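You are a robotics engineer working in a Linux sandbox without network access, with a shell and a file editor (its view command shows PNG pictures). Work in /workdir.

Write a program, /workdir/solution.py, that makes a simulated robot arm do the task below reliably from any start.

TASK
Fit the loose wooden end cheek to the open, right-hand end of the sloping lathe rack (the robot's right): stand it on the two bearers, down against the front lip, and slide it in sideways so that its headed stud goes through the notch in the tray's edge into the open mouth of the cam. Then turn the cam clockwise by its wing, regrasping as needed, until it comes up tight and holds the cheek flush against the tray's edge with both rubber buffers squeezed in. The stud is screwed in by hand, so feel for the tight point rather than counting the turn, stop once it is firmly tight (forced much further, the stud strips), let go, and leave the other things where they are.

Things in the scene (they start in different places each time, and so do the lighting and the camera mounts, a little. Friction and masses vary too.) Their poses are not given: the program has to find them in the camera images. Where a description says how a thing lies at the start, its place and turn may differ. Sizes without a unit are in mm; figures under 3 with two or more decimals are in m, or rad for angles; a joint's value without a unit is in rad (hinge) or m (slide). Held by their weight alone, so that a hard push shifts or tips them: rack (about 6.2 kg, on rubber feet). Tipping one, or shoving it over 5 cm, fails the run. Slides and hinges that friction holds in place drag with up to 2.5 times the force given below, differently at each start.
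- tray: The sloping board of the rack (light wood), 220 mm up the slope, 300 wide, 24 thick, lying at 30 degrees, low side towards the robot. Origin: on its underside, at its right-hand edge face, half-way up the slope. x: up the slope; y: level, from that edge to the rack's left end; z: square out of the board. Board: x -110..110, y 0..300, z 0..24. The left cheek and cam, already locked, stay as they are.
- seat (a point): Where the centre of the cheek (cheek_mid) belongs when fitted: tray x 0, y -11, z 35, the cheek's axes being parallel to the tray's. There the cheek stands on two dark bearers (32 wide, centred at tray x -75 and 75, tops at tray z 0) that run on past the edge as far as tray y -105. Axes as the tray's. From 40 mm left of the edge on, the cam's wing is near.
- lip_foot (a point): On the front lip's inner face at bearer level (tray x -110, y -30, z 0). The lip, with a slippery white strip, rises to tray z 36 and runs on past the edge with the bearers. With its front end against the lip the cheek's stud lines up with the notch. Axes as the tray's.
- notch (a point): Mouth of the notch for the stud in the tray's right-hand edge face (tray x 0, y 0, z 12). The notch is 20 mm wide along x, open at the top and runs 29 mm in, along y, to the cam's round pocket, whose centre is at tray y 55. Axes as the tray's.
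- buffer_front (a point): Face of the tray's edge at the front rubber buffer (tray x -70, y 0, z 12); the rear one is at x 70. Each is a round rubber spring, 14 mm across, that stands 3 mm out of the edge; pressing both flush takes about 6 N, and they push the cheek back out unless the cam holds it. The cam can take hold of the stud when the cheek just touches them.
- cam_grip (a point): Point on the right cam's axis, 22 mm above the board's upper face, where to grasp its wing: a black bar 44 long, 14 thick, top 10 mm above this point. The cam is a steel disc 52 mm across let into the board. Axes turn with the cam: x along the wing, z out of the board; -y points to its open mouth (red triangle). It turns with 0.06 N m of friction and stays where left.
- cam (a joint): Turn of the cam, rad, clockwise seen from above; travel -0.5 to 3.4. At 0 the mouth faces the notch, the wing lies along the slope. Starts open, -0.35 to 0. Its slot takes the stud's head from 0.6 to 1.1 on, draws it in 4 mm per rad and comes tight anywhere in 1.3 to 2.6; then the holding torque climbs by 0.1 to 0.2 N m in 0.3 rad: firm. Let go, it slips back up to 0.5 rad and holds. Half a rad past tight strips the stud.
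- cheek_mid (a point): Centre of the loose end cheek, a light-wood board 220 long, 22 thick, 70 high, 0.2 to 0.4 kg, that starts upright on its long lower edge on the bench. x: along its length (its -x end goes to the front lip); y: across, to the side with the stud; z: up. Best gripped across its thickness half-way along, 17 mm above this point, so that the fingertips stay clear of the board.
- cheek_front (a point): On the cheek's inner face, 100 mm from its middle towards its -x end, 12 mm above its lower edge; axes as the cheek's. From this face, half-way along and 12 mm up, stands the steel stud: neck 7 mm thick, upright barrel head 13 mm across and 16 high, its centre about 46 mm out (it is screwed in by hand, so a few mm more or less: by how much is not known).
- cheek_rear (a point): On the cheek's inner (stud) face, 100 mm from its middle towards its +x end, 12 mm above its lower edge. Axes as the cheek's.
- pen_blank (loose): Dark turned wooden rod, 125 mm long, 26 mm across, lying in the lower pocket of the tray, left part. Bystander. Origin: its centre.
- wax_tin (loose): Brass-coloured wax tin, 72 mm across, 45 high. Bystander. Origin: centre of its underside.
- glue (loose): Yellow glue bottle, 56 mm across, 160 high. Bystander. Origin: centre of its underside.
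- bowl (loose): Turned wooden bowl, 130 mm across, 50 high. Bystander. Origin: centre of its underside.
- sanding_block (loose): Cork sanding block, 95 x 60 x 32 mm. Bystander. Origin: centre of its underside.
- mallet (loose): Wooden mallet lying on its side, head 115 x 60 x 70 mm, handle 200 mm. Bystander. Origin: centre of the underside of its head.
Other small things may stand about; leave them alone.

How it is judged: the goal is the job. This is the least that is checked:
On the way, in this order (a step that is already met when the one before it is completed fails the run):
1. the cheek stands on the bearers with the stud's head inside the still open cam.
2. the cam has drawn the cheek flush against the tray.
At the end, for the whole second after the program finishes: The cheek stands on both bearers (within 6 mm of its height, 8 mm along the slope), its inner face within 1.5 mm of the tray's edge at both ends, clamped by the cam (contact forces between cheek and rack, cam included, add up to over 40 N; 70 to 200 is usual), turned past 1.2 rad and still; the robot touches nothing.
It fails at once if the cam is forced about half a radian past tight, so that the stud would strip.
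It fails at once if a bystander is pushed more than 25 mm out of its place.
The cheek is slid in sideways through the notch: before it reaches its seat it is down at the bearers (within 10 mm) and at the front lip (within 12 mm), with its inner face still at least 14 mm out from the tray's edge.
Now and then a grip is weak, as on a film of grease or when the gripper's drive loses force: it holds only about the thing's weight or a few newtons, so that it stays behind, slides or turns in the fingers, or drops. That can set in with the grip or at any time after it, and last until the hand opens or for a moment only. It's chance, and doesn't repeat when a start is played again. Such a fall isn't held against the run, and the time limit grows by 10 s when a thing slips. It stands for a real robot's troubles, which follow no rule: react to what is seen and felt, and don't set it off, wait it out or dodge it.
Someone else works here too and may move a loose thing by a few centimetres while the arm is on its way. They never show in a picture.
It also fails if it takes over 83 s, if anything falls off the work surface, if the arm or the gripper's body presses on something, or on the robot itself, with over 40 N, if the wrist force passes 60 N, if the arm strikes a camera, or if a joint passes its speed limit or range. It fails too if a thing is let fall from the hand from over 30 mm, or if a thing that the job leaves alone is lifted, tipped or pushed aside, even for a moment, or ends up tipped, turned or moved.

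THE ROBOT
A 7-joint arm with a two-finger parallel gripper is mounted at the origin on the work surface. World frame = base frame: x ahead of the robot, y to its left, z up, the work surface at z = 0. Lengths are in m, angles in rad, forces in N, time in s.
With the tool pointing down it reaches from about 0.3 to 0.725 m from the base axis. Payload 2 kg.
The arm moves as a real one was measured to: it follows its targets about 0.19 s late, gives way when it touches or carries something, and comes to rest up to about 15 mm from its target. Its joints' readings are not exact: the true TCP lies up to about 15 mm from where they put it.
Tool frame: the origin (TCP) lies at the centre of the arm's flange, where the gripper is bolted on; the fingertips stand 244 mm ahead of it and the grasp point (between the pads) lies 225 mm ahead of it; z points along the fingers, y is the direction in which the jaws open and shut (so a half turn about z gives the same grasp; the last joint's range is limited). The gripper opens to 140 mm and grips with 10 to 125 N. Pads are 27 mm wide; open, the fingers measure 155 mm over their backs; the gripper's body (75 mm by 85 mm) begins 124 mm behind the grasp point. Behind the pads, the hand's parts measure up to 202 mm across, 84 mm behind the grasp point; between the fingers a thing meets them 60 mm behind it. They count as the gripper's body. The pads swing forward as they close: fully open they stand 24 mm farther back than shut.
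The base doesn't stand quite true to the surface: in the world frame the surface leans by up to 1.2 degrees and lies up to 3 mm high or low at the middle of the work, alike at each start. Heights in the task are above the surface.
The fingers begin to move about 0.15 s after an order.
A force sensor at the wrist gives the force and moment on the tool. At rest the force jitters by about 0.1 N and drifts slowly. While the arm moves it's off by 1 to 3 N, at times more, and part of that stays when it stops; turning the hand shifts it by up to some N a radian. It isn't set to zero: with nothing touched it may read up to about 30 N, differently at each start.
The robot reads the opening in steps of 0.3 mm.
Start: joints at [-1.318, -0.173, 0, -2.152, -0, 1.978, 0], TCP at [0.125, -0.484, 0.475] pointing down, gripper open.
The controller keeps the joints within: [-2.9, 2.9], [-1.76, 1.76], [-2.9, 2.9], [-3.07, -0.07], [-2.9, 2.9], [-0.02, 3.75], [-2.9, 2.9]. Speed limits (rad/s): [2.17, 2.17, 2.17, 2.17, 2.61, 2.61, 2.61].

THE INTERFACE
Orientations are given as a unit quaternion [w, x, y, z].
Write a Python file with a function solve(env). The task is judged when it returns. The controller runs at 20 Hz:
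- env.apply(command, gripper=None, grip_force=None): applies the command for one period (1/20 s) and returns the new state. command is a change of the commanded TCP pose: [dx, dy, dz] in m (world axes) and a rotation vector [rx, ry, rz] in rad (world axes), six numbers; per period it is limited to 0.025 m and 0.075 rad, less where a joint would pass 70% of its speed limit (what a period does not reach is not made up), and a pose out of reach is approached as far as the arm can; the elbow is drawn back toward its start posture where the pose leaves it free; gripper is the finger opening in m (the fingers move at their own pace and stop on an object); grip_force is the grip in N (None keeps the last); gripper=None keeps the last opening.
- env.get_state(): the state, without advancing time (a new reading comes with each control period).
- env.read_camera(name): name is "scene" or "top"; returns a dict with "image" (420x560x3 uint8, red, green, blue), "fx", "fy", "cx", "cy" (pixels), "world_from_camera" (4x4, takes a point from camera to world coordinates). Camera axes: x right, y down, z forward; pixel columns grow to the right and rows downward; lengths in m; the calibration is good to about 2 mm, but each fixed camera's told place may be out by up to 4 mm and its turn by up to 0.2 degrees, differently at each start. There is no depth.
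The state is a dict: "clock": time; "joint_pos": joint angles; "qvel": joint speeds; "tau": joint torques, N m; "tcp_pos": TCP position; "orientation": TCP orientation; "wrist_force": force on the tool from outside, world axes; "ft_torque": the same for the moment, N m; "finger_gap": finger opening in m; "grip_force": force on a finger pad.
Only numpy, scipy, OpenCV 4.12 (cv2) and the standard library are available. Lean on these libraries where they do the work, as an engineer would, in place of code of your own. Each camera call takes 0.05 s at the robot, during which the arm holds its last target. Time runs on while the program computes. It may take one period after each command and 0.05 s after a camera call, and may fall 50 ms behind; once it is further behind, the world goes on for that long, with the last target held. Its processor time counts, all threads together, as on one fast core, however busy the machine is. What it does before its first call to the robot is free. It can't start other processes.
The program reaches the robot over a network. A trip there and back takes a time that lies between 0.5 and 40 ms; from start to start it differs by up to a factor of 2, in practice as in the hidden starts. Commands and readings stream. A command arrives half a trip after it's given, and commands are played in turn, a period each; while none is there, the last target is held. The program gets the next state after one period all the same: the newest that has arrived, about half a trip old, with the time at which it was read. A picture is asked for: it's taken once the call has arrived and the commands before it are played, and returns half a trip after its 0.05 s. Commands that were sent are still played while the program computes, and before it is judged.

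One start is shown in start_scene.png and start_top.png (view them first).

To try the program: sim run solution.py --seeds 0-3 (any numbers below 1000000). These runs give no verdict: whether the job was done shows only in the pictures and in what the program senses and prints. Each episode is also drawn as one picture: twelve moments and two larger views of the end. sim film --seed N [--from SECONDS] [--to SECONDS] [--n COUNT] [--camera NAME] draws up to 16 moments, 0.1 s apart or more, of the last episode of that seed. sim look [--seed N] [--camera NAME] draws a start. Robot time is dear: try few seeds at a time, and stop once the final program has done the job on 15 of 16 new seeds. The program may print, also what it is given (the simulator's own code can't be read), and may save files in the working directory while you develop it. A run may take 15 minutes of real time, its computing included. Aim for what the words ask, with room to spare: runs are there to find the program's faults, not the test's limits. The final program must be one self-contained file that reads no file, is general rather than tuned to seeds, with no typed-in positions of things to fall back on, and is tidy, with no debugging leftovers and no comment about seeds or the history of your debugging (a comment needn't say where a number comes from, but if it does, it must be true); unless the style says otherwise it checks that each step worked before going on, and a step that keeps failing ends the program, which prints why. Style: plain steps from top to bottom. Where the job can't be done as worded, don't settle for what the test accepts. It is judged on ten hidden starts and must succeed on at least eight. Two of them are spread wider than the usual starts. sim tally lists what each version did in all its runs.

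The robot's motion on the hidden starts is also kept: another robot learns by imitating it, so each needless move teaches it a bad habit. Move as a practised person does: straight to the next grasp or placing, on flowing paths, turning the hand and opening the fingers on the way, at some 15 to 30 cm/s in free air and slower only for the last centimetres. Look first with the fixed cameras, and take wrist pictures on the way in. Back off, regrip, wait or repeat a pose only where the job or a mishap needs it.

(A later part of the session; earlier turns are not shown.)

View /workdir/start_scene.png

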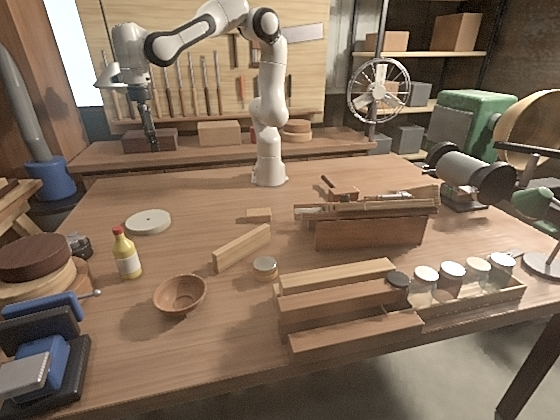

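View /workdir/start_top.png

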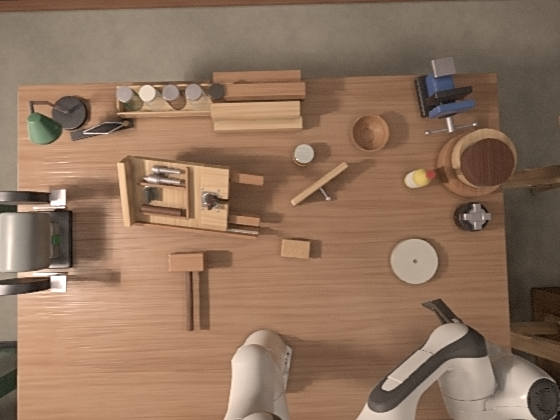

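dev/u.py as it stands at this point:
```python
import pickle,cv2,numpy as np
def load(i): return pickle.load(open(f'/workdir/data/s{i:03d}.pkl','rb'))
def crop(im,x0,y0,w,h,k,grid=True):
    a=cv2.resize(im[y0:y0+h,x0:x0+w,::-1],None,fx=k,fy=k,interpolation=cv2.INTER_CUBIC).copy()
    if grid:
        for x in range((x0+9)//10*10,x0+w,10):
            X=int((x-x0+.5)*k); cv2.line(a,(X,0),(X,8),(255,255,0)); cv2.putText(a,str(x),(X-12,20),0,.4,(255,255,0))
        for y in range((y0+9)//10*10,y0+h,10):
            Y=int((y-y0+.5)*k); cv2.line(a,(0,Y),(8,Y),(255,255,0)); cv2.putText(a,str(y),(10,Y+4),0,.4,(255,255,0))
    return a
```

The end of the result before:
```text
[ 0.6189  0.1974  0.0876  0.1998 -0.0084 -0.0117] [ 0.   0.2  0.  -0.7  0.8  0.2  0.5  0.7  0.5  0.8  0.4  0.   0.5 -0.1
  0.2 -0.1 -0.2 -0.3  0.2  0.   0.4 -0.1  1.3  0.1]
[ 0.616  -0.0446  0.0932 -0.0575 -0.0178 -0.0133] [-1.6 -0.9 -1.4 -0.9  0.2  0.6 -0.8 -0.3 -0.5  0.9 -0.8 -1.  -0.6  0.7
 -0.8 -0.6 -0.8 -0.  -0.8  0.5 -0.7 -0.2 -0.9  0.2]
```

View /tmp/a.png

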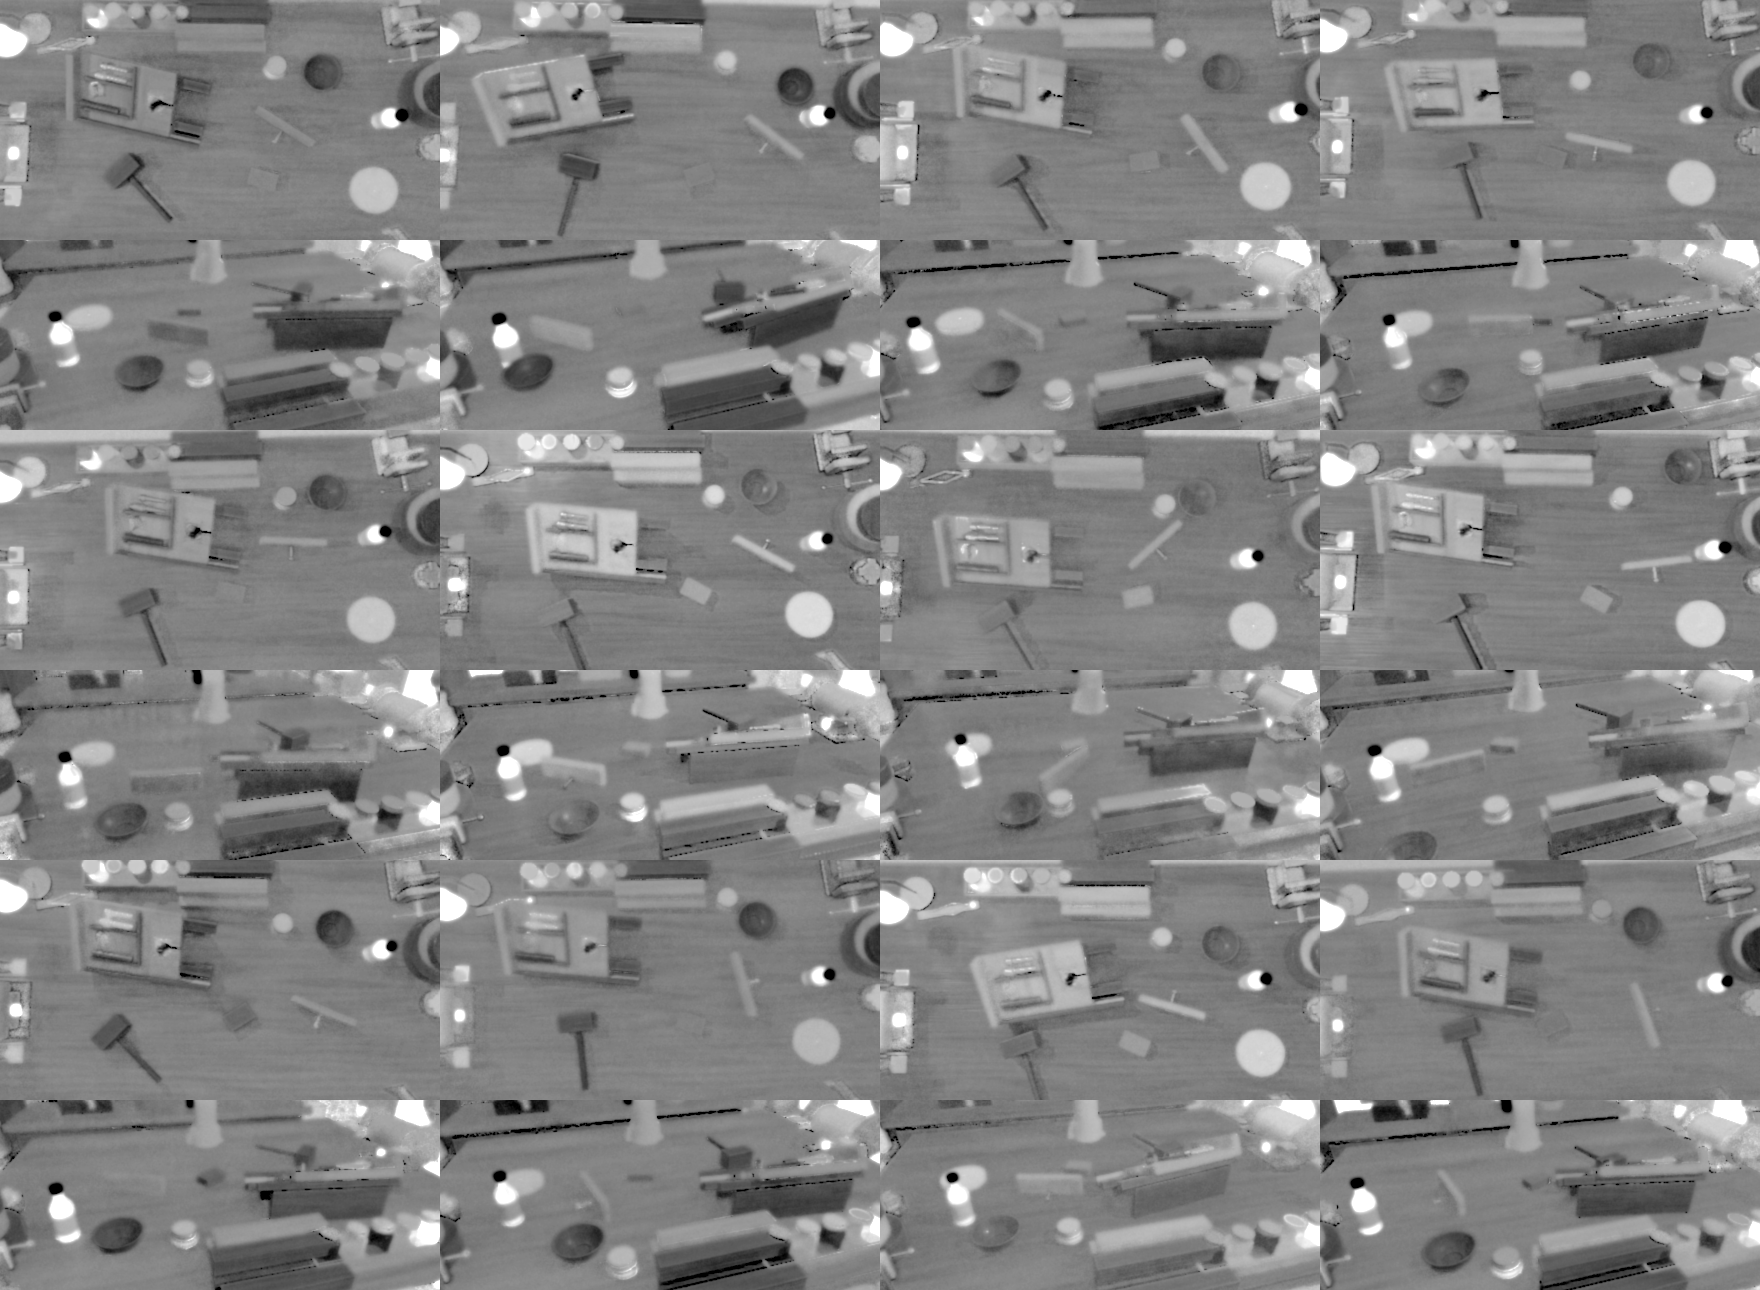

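```bash
cd /workdir; cat > dev/vis.py <<'E'
import itertools
import cv2
import numpy as np
from scipy.spatial.transform import Rotation

cv2.setNumThreads(1)
MM = 1e-3
EX, EY, EZ = np.eye(3)

def rot(v):
    return cv2.Rodrigues(np.asarray(v, float))[0]

def rotvec(R):
    return Rotation.from_matrix(R).as_rotvec()

def pose(R=np.eye(3), p=(0, 0, 0)):
    T = np.eye(4)
    T[:3, :3], T[:3, 3] = R, p
    return T

def apply(T, points):
    return np.asarray(points) @ T[:3, :3].T + T[:3, 3]

inv = np.linalg.inv
BENCH = pose()
SLOPE = np.radians(30)
TRAY_HEIGHT = 0.09

class Model:
    """A thing made of boxes, with its edges cut into short pieces for fitting to pictures."""
    def __init__(self, boxes, piece=0.025):
        self.boxes = np.array(boxes, float).reshape(-1, 3, 2) * MM
        mids, halves = [], []
        for box in self.boxes:
            for axis in range(3):
                length = box[axis, 1] - box[axis, 0]
                n = max(1, round(length / piece))
                ticks = [list(b) for b in box]
                ticks[axis] = box[axis, 0] + (np.arange(n) + 0.5) * length / n
                for mid in itertools.product(*ticks):
                    mids.append(mid)
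                    halves.append(np.eye(3)[axis] * 0.4 * length / n)
        self.mids, self.halves = np.array(mids), np.array(halves)

    def hides(self, T, eye, points):
        """Which world points the thing at pose T hides from the eye."""
        back = inv(T)
        start = apply(back, points)[:, None]
        ray = apply(back, eye) - start + 1e-9
        a = (self.boxes[:, :, 0] + 2e-4 - start) / ray
        b = (self.boxes[:, :, 1] - 2e-4 - start) / ray
        enter, leave = np.minimum(a, b).max(2), np.maximum(a, b).min(2)
        return ((enter < leave) & (leave > 0)).any(1)

RACK = Model([(-110, 110, 0, 300, 0, 24), (-110, 110, 300, 322, 0, 70),
              (59, 91, -105, 322, -20, 0), (-91, -59, -105, 322, -20, 0),
              (-122, -110, -105, 322, -20, 36)])
CHEEK = Model([(-110, 110, -11, 11, -35, 35)])

class View:
    """One picture, as brightness, yellowness and greyness, with its camera."""
    def __init__(self, shot, shift=np.zeros(3)):
        self.T = shot["world_from_camera"].copy()
        self.T[:3, 3] += shift
        self.eye = self.T[:3, 3]
        K = np.array([[shot["fx"], 0, shot["cx"]], [0, shot["fy"], shot["cy"]], [0, 0, 1]])
        self.P = K @ inv(self.T)[:3]
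        logs = cv2.LUT(shot["image"], np.log(np.arange(256, dtype=np.float32) + 12))
        self.colour = cv2.transform(logs, np.array([[0.3, 0.5, 0.2], [-4.2, 7, -2.8], [-1, 0, 1]]))

    def project(self, points):
        h = points @ self.P[:, :3].T + self.P[:, 3]
        return h[..., :2] / h[..., 2:]

    def sample(self, pixels):
        flat = pixels.reshape(len(pixels), -1, 2).astype(np.float32)
        values = cv2.remap(self.colour, flat, None, cv2.INTER_LINEAR, borderMode=cv2.BORDER_REPLICATE)
        return values.reshape(pixels.shape[:-1] + (3,))

    def plan(self, height):
        """The picture as a map of the level plane at this height above the bench."""
        H = self.P @ BENCH @ np.array([[0, CELL, MAP_CORNER[0]], [CELL, 0, MAP_CORNER[1]], [0, 0, height], [0, 0, 1]])
        return cv2.warpPerspective(self.colour, H, MAP_SIZE, flags=cv2.INTER_LINEAR | cv2.WARP_INVERSE_MAP, borderMode=cv2.BORDER_REPLICATE)

CELL = 0.005
MAP_CORNER = np.array([0.0, -0.8])
MAP_SIZE = (320, 200)
OFFSETS = np.arange(-7, 7.1, 0.5)

def edge_measurements(view, model, T, window, screens=()):
    """Finds the picture's edges beside the model's: returns points, pixel normals, offsets, strengths."""
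    mids, halves = apply(T, model.mids), model.halves @ T[:3, :3].T
    centre = view.project(mids)
    along = view.project(mids + halves) - centre
    length = np.linalg.norm(along, axis=1)
    seen = length > 1.0
    for thing, where in ((model, T), *screens):
        seen &= ~thing.hides(where, view.eye, mids)
    mids, centre, along, length = mids[seen], centre[seen], along[seen], length[seen]
    if not seen.any():
        return mids, centre, length, length
    normal = along[:, ::-1] * (1, -1) / length[:, None]
    grid = (centre[:, None, None] + OFFSETS[:, None, None] * normal[:, None, None]
            + np.linspace(-1, 1, 5)[:, None] * along[:, None, None])
    profile = view.sample(grid).mean(2)
    step = np.linalg.norm(profile[:, 3:] - profile[:, :-3], axis=2)
    at = OFFSETS[:-3] + 0.75
    peak = (step[:, 1:-1] >= step[:, :-2]) & (step[:, 1:-1] >= step[:, 2:])
    merit = peak * np.minimum(step[:, 1:-1], 0.35) * np.exp(-0.5 * (at[1:-1] / window) ** 2)
    best = merit.argmax(1) + 1
    a, b, c = (step[np.arange(len(best)), best + k] for k in (-1, 0, 1))
    offset = at[best] + 0.25 * np.clip((a - c) / (a - 2 * b + c - 1e-9), -1, 1)
    return mids, normal, offset, np.clip((b - 0.04) / 0.16, 0, 1)

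def fit(views, model, guess, spread, windows=(3, 3, 2, 1.5, 1, 1), screens=(), prior=None):
    """Fits a model's pose to the edges in the views. Returns the pose and the share of edges found in each."""
    T = guess.copy()
    prior = guess if prior is None else prior
    stiffness = np.diag(1 / np.square(spread))
    for window in windows:
        rows, offsets, strengths = [], [], []
        for view in views:
            points, normal, offset, strength = edge_measurements(view, model, T, window, screens)
            base = view.project(points)
            grad = np.stack([((view.project(points + 1e-4 * e) - base) * normal).sum(1) / 1e-4 for e in np.eye(3)], 1)
            rows.append(np.hstack([grad, np.cross(points - T[:3, 3], grad)]))
            offsets.append(offset)
            strengths.append(strength)
        J, r, s = np.vstack(rows), np.concatenate(offsets), np.concatenate(strengths)
        pull = np.r_[prior[:3, 3] - T[:3, 3], rotvec(prior[:3, :3] @ T[:3, :3].T)]
        move = np.zeros(6)
        for scale in (1.0, 0.7, 0.5):
            w = 2 * s / (1 + ((r - J @ move) / (scale * window)) ** 2) ** 2
            move = np.linalg.solve(J.T * w @ J + stiffness, J.T @ (w * r) + stiffness @ pull)
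        T = pose(rot(move[3:]) @ T[:3, :3], T[:3, 3] + move[:3])
    found = [float((s * np.exp(-0.5 * ((r - J @ move) / 0.8) ** 2)).sum() / max(len(s), 8)) for J, r, s in zip(rows, offsets, strengths)]
    return T, found

def best_matches(image, patches, yaws, count, allowed=None):
    """Slides a pattern of weighted rectangles (x0, x1, y0, y1 in mm, weight) over a map at each yaw."""
    half = int(np.abs(np.array(patches)[:, :4]).max() * MM / CELL * 1.2) + 1
    pattern = np.zeros((2 * half + 1,) * 2, np.float32)
    x, y = (np.indices(pattern.shape) - half) * CELL / MM
    for x0, x1, y0, y1, weight in patches:
        inside = (x >= x0) & (x <= x1) & (y >= y0) & (y <= y1)
        pattern += weight * inside / inside.sum()
    scores = np.array([cv2.filter2D(image, -1, cv2.warpAffine(pattern, cv2.getRotationMatrix2D((half, half), np.degrees(yaw), 1), pattern.shape)) for yaw in yaws])
    score, which = scores.max(0), scores.argmax(0)
    if allowed is not None:
        score[~allowed] = -1
    out = []
    for _ in range(count):
        _, top, _, (col, row) = cv2.minMaxLoc(score)
        out.append((MAP_CORNER + CELL * np.array([row, col]), yaws[which[row, col]], top))
        cv2.circle(score, (col, row), 8, -1, -1)
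    return out

def yellowness(view, height):
    hue = view.plan(height)[..., 1]
    return np.clip(hue - np.median(hue[40:140, 60:260]), -0.2, 0.2)

MAP_XY = MAP_CORNER + CELL * np.stack(np.indices(MAP_SIZE[::-1]), -1)
MAP_R = np.linalg.norm(MAP_XY, axis=2)

def find_rack(top, scene):
    patches = [(-90, 90, 60, 160, 0.2), (-90, -35, -150, -50, 0.4), (35, 90, -150, -50, 0.4),(-90,90,-45,55,0.2),
               (-95, 95, -250, -165, -0.6), (-140, -110, -150, 150, -0.4), (110, 130, -150, 150, -0.2)]
    fits = []
    for xy, yaw, sc in best_matches(yellowness(top, TRAY_HEIGHT + 0.02), patches, np.radians(np.arange(-42, 43, 4)), 3, (MAP_R > 0.35) & (MAP_R < 0.95)):
        guess = BENCH @ pose(rot(yaw * EZ), (*xy, TRAY_HEIGHT)) @ pose(rot(-SLOPE * EY), (0.012, -0.155, 0))
        T, _ = fit([top], RACK, guess, (0.03, 0.03, 0.001, 0.002, 0.002, 0.1), (5, 5, 4, 3, 2))
        fits.append(fit([top, scene], RACK, T, (0.03, 0.03, 0.005, 0.01, 0.01, 0.1), (3, 2, 1.5, 1, 1)) + (guess,sc))
    return fits

def find_cheek(top, scene, rack):
    patches = [(-105, 105, -11, 11, 1), (-110, 110, 25, 40, -0.4), (-110, 110, -40, -25, -0.4), (120, 140, -11, 11, -0.1), (-140, -120, -11, 11, -0.1)]
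    local = apply(inv(rack), np.dstack([MAP_XY, np.full(MAP_R.shape, rack[2, 3])]))
    on_rack = (np.abs(local[..., 0]) < 0.1) & (local[..., 1] > -0.1) & (local[..., 1] < 0.38)
    fits = []
    for xy, yaw, sc in best_matches(yellowness(top, 0.045), patches, np.radians(np.arange(0, 180, 5)), 4, (MAP_R > 0.28) & (MAP_R < 0.78) & ~on_rack):
        guess = BENCH @ pose(rot(yaw * EZ), (*xy, 0.035))
        fits.append(fit([top, scene], CHEEK, guess, (0.02, 0.02, 0.002, 0.005, 0.005, 0.1), screens=[(RACK, rack)]) + (guess,sc))
    return fits

def stud_evidence(views, T):
    out = 0
    pts = np.array([[(x, y, -0.023) for y in np.arange(0.03, 0.062, 0.004)] for x in np.arange(-0.03, 0.031, 0.003)])
    for v in views:
        w = apply(T, pts)
        seen = ~CHEEK.hides(T, v.eye, w[10])
        g = v.sample(v.project(w))[..., 2] * seen
        g = g.mean(1)
        out += g[8:13].max() - max(np.median(g[:6]), np.median(g[-6:]))
    return out
E
cat >> dev/u.py <<'E'
def overlay(shot,view,items,k=5,half=(90,55),centre=None):
    import vis
    c=view.project(centre if centre is not None else vis.apply(items[0][1],items[0][0].mids).mean(0))
    x0=int(np.clip(c[0]-half[0],0,560-2*half[0]));y0=int(np.clip(c[1]-half[1],0,420-2*half[1]))
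    a=crop(shot['image'],x0,y0,2*half[0],2*half[1],k,False)
    for m,T,col in items:
        mids=vis.apply(T,m.mids);h=m.halves@T[:3,:3].T*.5
        ok=~m.hides(T,view.eye,mids)
        for p,q in zip(view.project(mids-h)[ok],view.project(mids+h)[ok]):
            f=lambda p:tuple(((p-(x0,y0)+.5)*k*16).astype(int))
            cv2.line(a,f(p),f(q),col,1,cv2.LINE_AA,4)
    return a
E
cat > dev/t1.py <<'E'
import sys,time; sys.path.insert(0,'/workdir/dev')
from u import *
from vis import *
np.set_printoptions(precision=3,suppress=True,linewidth=200)
A=[];B=[];res=[]
for s in range(20):
    d=load(s);t=time.process_time()
    top,sc=View(d['top']),View(d['scene'])
    f=find_rack(top,sc);T=max(f,key=lambda a:sum(a[1]))[0];t1=time.process_time()
    g=find_cheek(top,sc,T);C=max(g,key=lambda a:sum(a[1]))[0];t2=time.process_time()
    n=(T[:3,:3]@rot(SLOPE*EY))[:,2]
    print(s,T[:3,3],n[:2],np.array([sum(a[1]) for a in f]),'|',C[:3,3],np.array([sum(a[1]) for a in g]),np.array([a[3] for a in g]),np.array([stud_evidence([top,sc],C@pose(rot(EZ*a))) for a in(0,np.pi)]),'%.2f %.2f'%(t1-t,t2-t1))
    res.append((T,C))
    A.append(np.vstack([overlay(d[k],v,[(RACK,T,(0,255,0))],2,(95,h)) for k,v,h in(('top',top,60),('scene',sc,30))]))
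    B.append(np.hstack([overlay(d[k],v,[(CHEEK,C,(0,255,0))],2,(48,48)) for k,v in(('top',top),('scene',sc))]))
pickle.dump(res,open('/tmp/res.pkl','wb'))
cv2.imwrite('/tmp/a.png',np.vstack([np.hstack(A[i*5:i*5+5]) for i in range(4)]))
cv2.imwrite('/tmp/b.png',np.vstack([np.hstack(B[i*4:i*4+4]) for i in range(5)]))
E
OMP_NUM_THREADS=1 OPENBLAS_NUM_THREADS=1 python3 dev/t1.py
```

View /tmp/a.png

View /tmp/b.png

```text
0 [0.566 0.149 0.093] [-0.011  0.013] [1.599 0.449 0.608] | [0.386 0.671 0.036] [0.443 0.585 0.853 1.083] [0.106 0.104 0.102 0.1  ] [0.122 0.   ] 0.20 0.23
1 [0.619 0.197 0.088] [-0.001  0.006] [1.451 0.91  0.869] | [ 0.469 -0.397  0.033] [1.596 1.23  1.11  0.805] [0.188 0.142 0.137 0.124] [ 0.349 -0.021] 0.20 0.22
2 [0.587 0.141 0.094] [-0.006  0.014] [1.526 0.792 0.856] | [ 0.435 -0.312  0.04 ] [1.435 1.007 1.007 0.544] [0.215 0.162 0.159 0.118] [ 0.327 -0.036] 0.18 0.23
3 [0.59  0.132 0.09 ] [0.001 0.015] [1.557 0.78  0.424] | [ 0.427 -0.196  0.035] [1.807 1.411 1.363 0.541] [0.2   0.146 0.145 0.123] [ 0.303 -0.002] 0.19 0.22
4 [0.598 0.015 0.095] [-0.001  0.012] [1.468 0.551 0.406] | [ 0.56  -0.257  0.039] [1.56  1.201 1.033 1.151] [0.165 0.126 0.123 0.115] [ 0.277 -0.007] 0.18 0.23
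5 [0.534 0.068 0.092] [-0.007  0.003] [1.493 1.206 0.656] | [ 0.497 -0.363  0.038] [1.616 1.292 1.179 0.777] [0.223 0.178 0.165 0.138] [0.01 0.43] 0.19 0.26
6 [0.517 0.146 0.093] [-0.007  0.008] [1.582 0.718 1.21 ] | [ 0.557 -0.191  0.039] [1.672 1.215 1.474 0.949] [0.183 0.146 0.128 0.113] [0.302 0.004] 0.19 0.23
7 [0.584 0.202 0.09 ] [-0.005  0.004] [1.429 0.692 0.76 ] | [ 0.49  -0.363  0.039] [1.508 0.685 0.56  1.24 ] [0.187 0.169 0.15  0.146] [0.321 0.009] 0.18 0.22
8 [0.563 0.19  0.086] [0.002 0.002] [1.408 0.773 0.443] | [ 0.467 -0.26   0.033] [1.555 0.392 0.937 1.028] [0.137 0.126 0.124 0.115] [0.343 0.011] 0.18 0.22
9 [ 0.516 -0.003  0.096] [-0.012  0.003] [1.446 0.442 0.746] | [ 0.422 -0.389  0.036] [0.705 1.151 0.686 0.46 ] [0.127 0.119 0.115 0.114] [ 0.291 -0.004] 0.18 0.24
10 [ 0.566 -0.031  0.093] [-0.004  0.003] [1.489 1.489 1.068] | [ 0.405 -0.36   0.036] [1.366 0.888 0.853 0.633] [0.214 0.16  0.157 0.12 ] [0.002 0.308] 0.22 0.27
11 [0.535 0.128 0.091] [-0.001  0.009] [1.643 0.622 0.445] | [ 0.538 -0.284  0.034] [1.437 0.984 0.393 1.043] [0.127 0.108 0.101 0.1  ] [-0.007  0.346] 0.23 0.27
12 [0.609 0.14  0.089] [-0.003  0.01 ] [1.485 0.617 0.569] | [ 0.408 -0.337  0.033] [0.412 1.313 0.417 0.43 ] [0.131 0.109 0.106 0.104] [ 0.293 -0.001] 0.23 0.27
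13 [0.63  0.18  0.094] [-0.004  0.003] [1.377 0.747 0.699] | [ 0.487 -0.269  0.036] [1.422 0.31  0.321 1.417] [0.133 0.108 0.105 0.099] [0.01  0.441] 0.22 0.27
14 [0.556 0.062 0.094] [-0.021  0.007] [1.43  1.167 0.732] | [ 0.447 -0.217  0.036] [1.612 1.149 1.21  0.736] [0.224 0.167 0.164 0.137] [-0.001  0.463] 0.23 0.27
15 [0.551 0.106 0.091] [-0.015  0.01 ] [1.479 0.611 0.712] | [ 0.409 -0.343  0.036] [1.252 0.815 1.267 0.271] [0.15  0.119 0.115 0.109] [0.017 0.343] 0.23 0.28
16 [ 0.613 -0.046  0.089] [-0.007  0.013] [1.382 0.769 0.687] | [ 0.413 -0.292  0.035] [1.56  1.19  1.224 0.672] [0.206 0.153 0.143 0.137] [ 0.282 -0.   ] 0.22 0.27
17 [0.516 0.013 0.09 ] [0.013 0.013] [1.569 0.742 0.658] | [ 0.51  -0.235  0.033] [1.527 1.175 1.    0.376] [0.195 0.145 0.145 0.121] [0.    0.329] 0.23 0.28
18 [0.618 0.152 0.09 ] [-0.004  0.   ] [1.487 0.791 0.794] | [ 0.502 -0.186  0.033] [1.44  0.514 1.156 1.084] [0.157 0.133 0.112 0.109] [0.003 0.56 ] 0.24 0.28
19 [0.559 0.121 0.089] [-0.006  0.003] [1.439 0.424 0.528] | [ 0.537 -0.228  0.04 ] [1.542 1.069 0.465 0.783] [0.151 0.121 0.12  0.112] [0.001 0.387] 0.23 0.28
```

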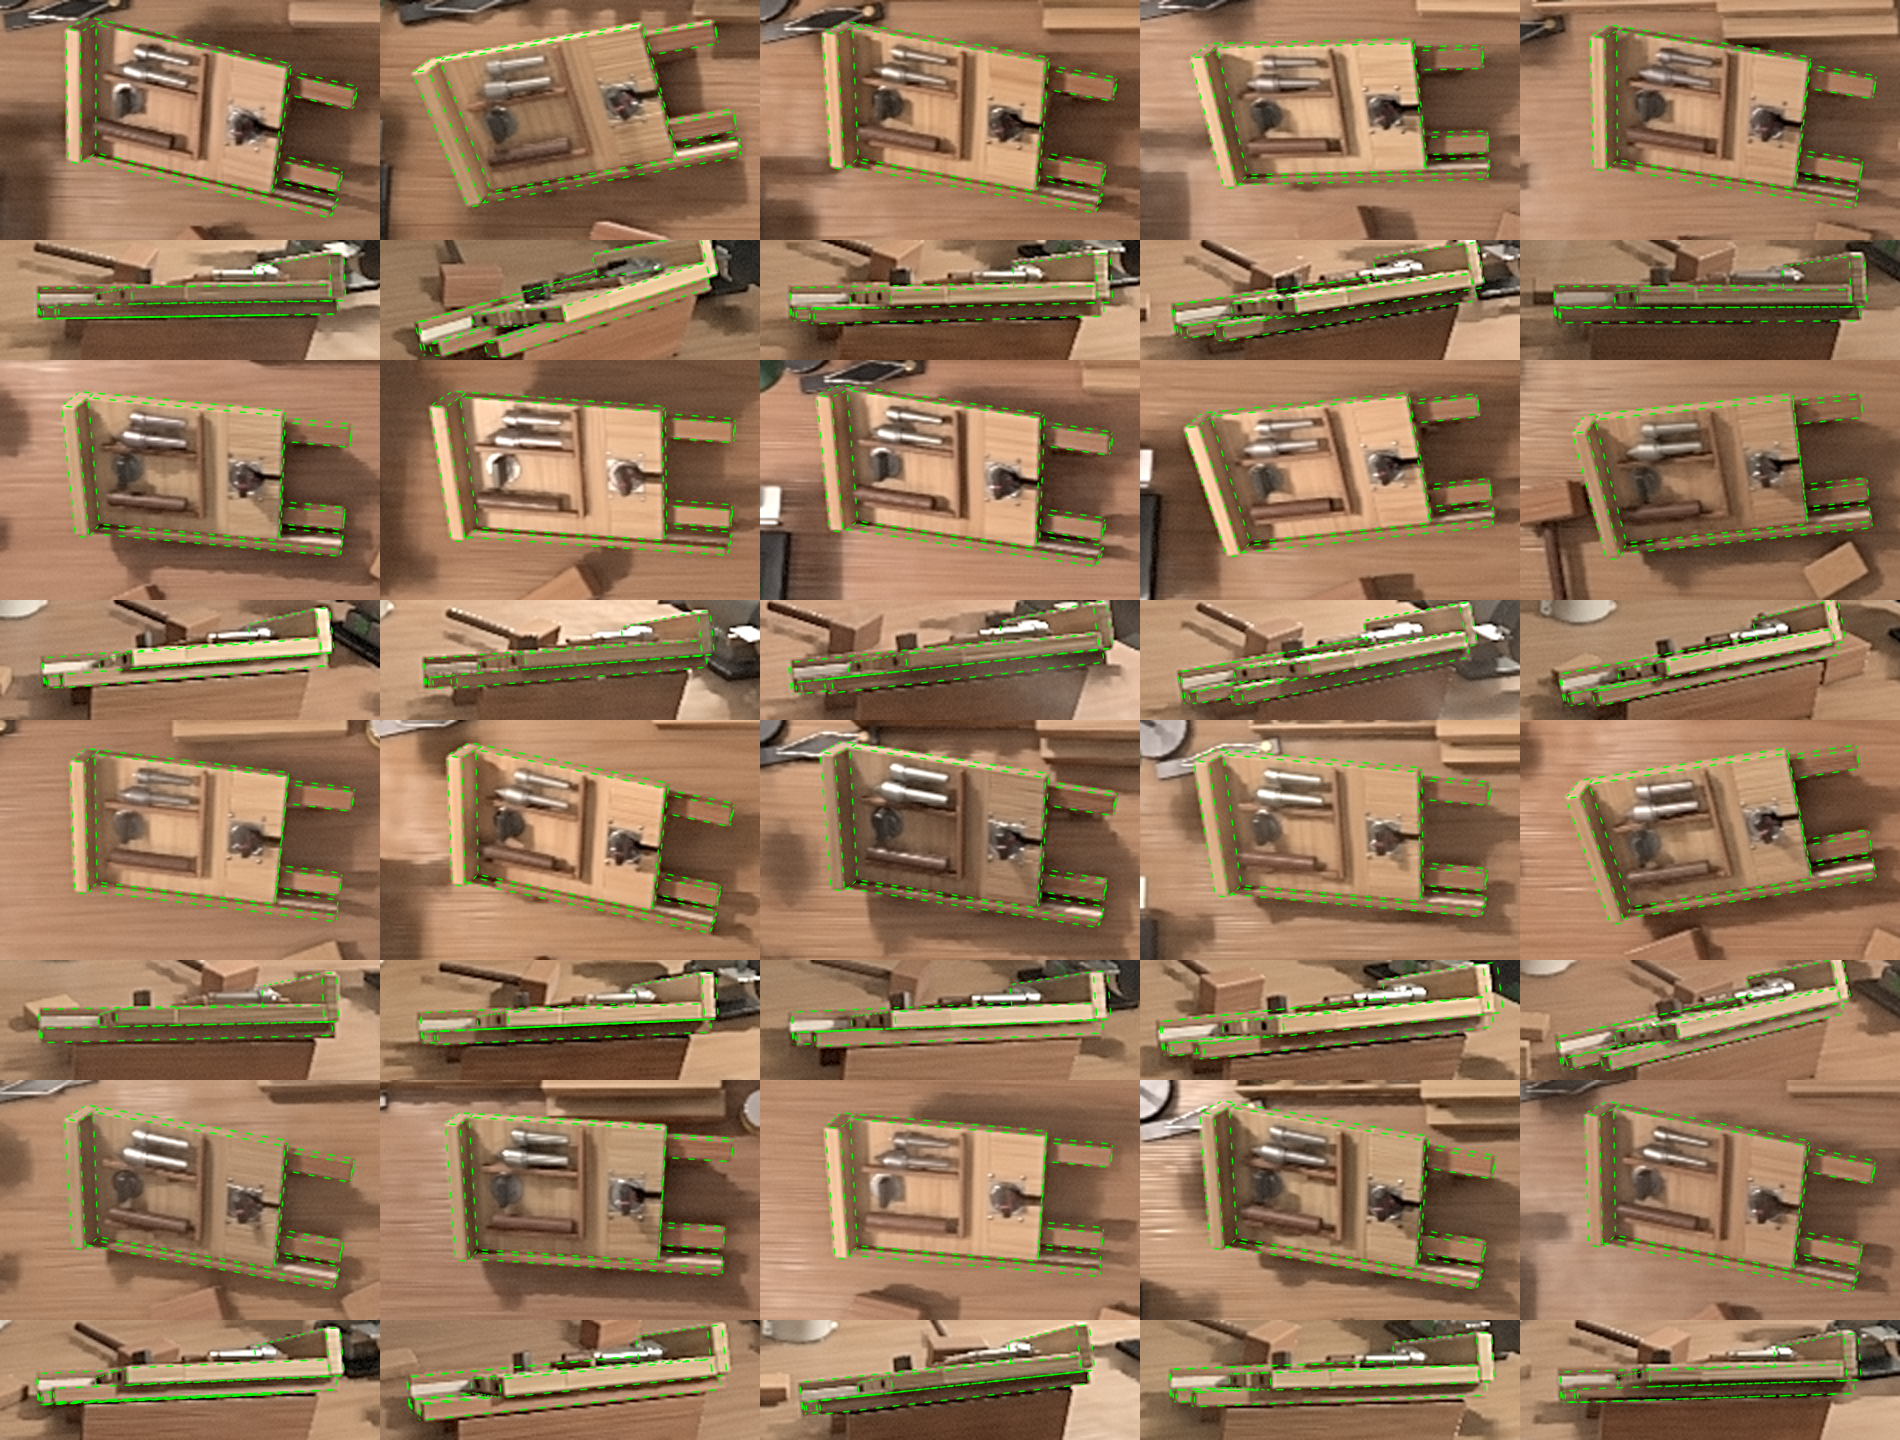

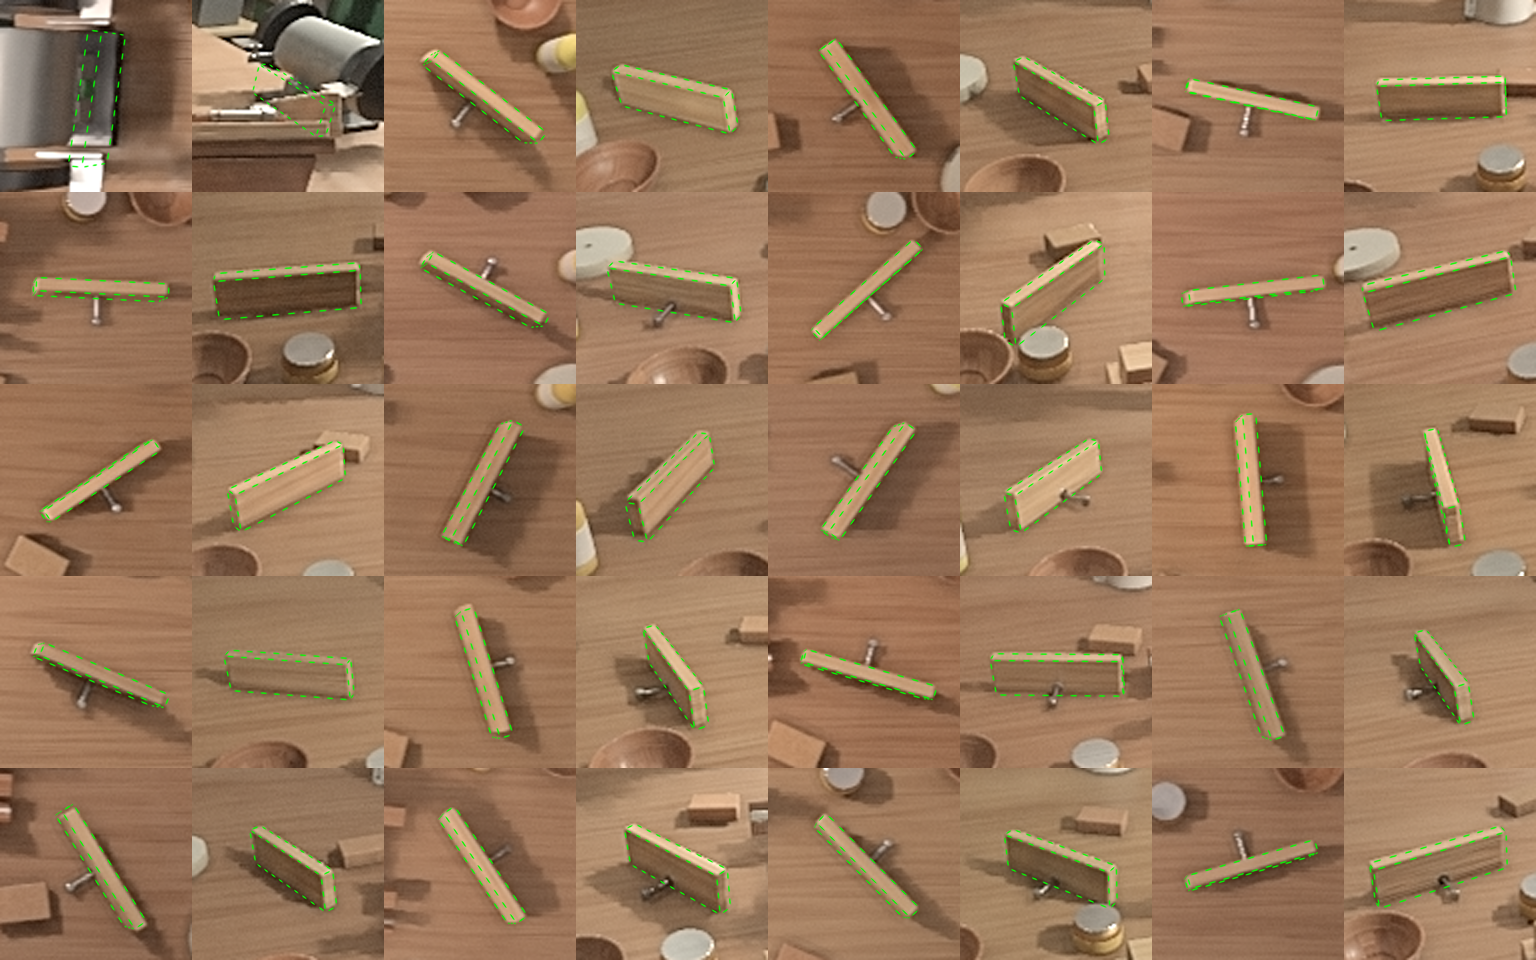

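```bash
cd /workdir; cat > dev/t2.py <<'E'
import sys,time; sys.path.insert(0,'/workdir/dev')
from u import *
from vis import *
res=pickle.load(open('/tmp/res.pkl','rb'))
def avg(cam,f,us,vs):
    U,V=np.meshgrid(us,vs);P=f(U,V)*1e-3;acc=0
    for s in range(20):
        d=load(s);v=View(d[cam]);T=res[s][0]
        T,_=fit([v],RACK,T,(.004,.004,.004,.003,.003,.003),(1.5,1,1))
        px=v.project(apply(T,P)).astype(np.float32)
        acc=acc+cv2.remap(d[cam]['image'][...,::-1].astype(np.float32),px,None,cv2.INTER_CUBIC)
    a=np.clip(acc/20*1.2,0,255).astype(np.uint8).copy()
    for i,u in enumerate(us):
        if abs(u-round(u/20)*20)<1e-6: cv2.line(a,(i,0),(i,10),(255,255,0));cv2.putText(a,'%d'%round(u),(i-12,22),0,.35,(255,255,0))
    for i,u in enumerate(vs):
        if abs(u-round(u/20)*20)<1e-6: cv2.line(a,(0,i),(10,i),(255,255,0));cv2.putText(a,'%d'%round(u),(12,i+4),0,.35,(255,255,0))
    return a
us=np.arange(1050,-390,-1)/3
a=avg('top',lambda U,V:np.dstack([V,U,0*U+36]),us,np.arange(420,-450,-1)/3)
b=avg('scene',lambda U,V:np.dstack([0*U+91,U,V]),us,np.arange(240,-240,-1)/3)
c=avg('scene',lambda U,V:np.dstack([0*U-110,U,V]),us,np.arange(180,-120,-1)/3)
cv2.imwrite('/tmp/a.png',np.vstack([a,b,c]))
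E
python3 dev/t2.py
```

View /tmp/a.png

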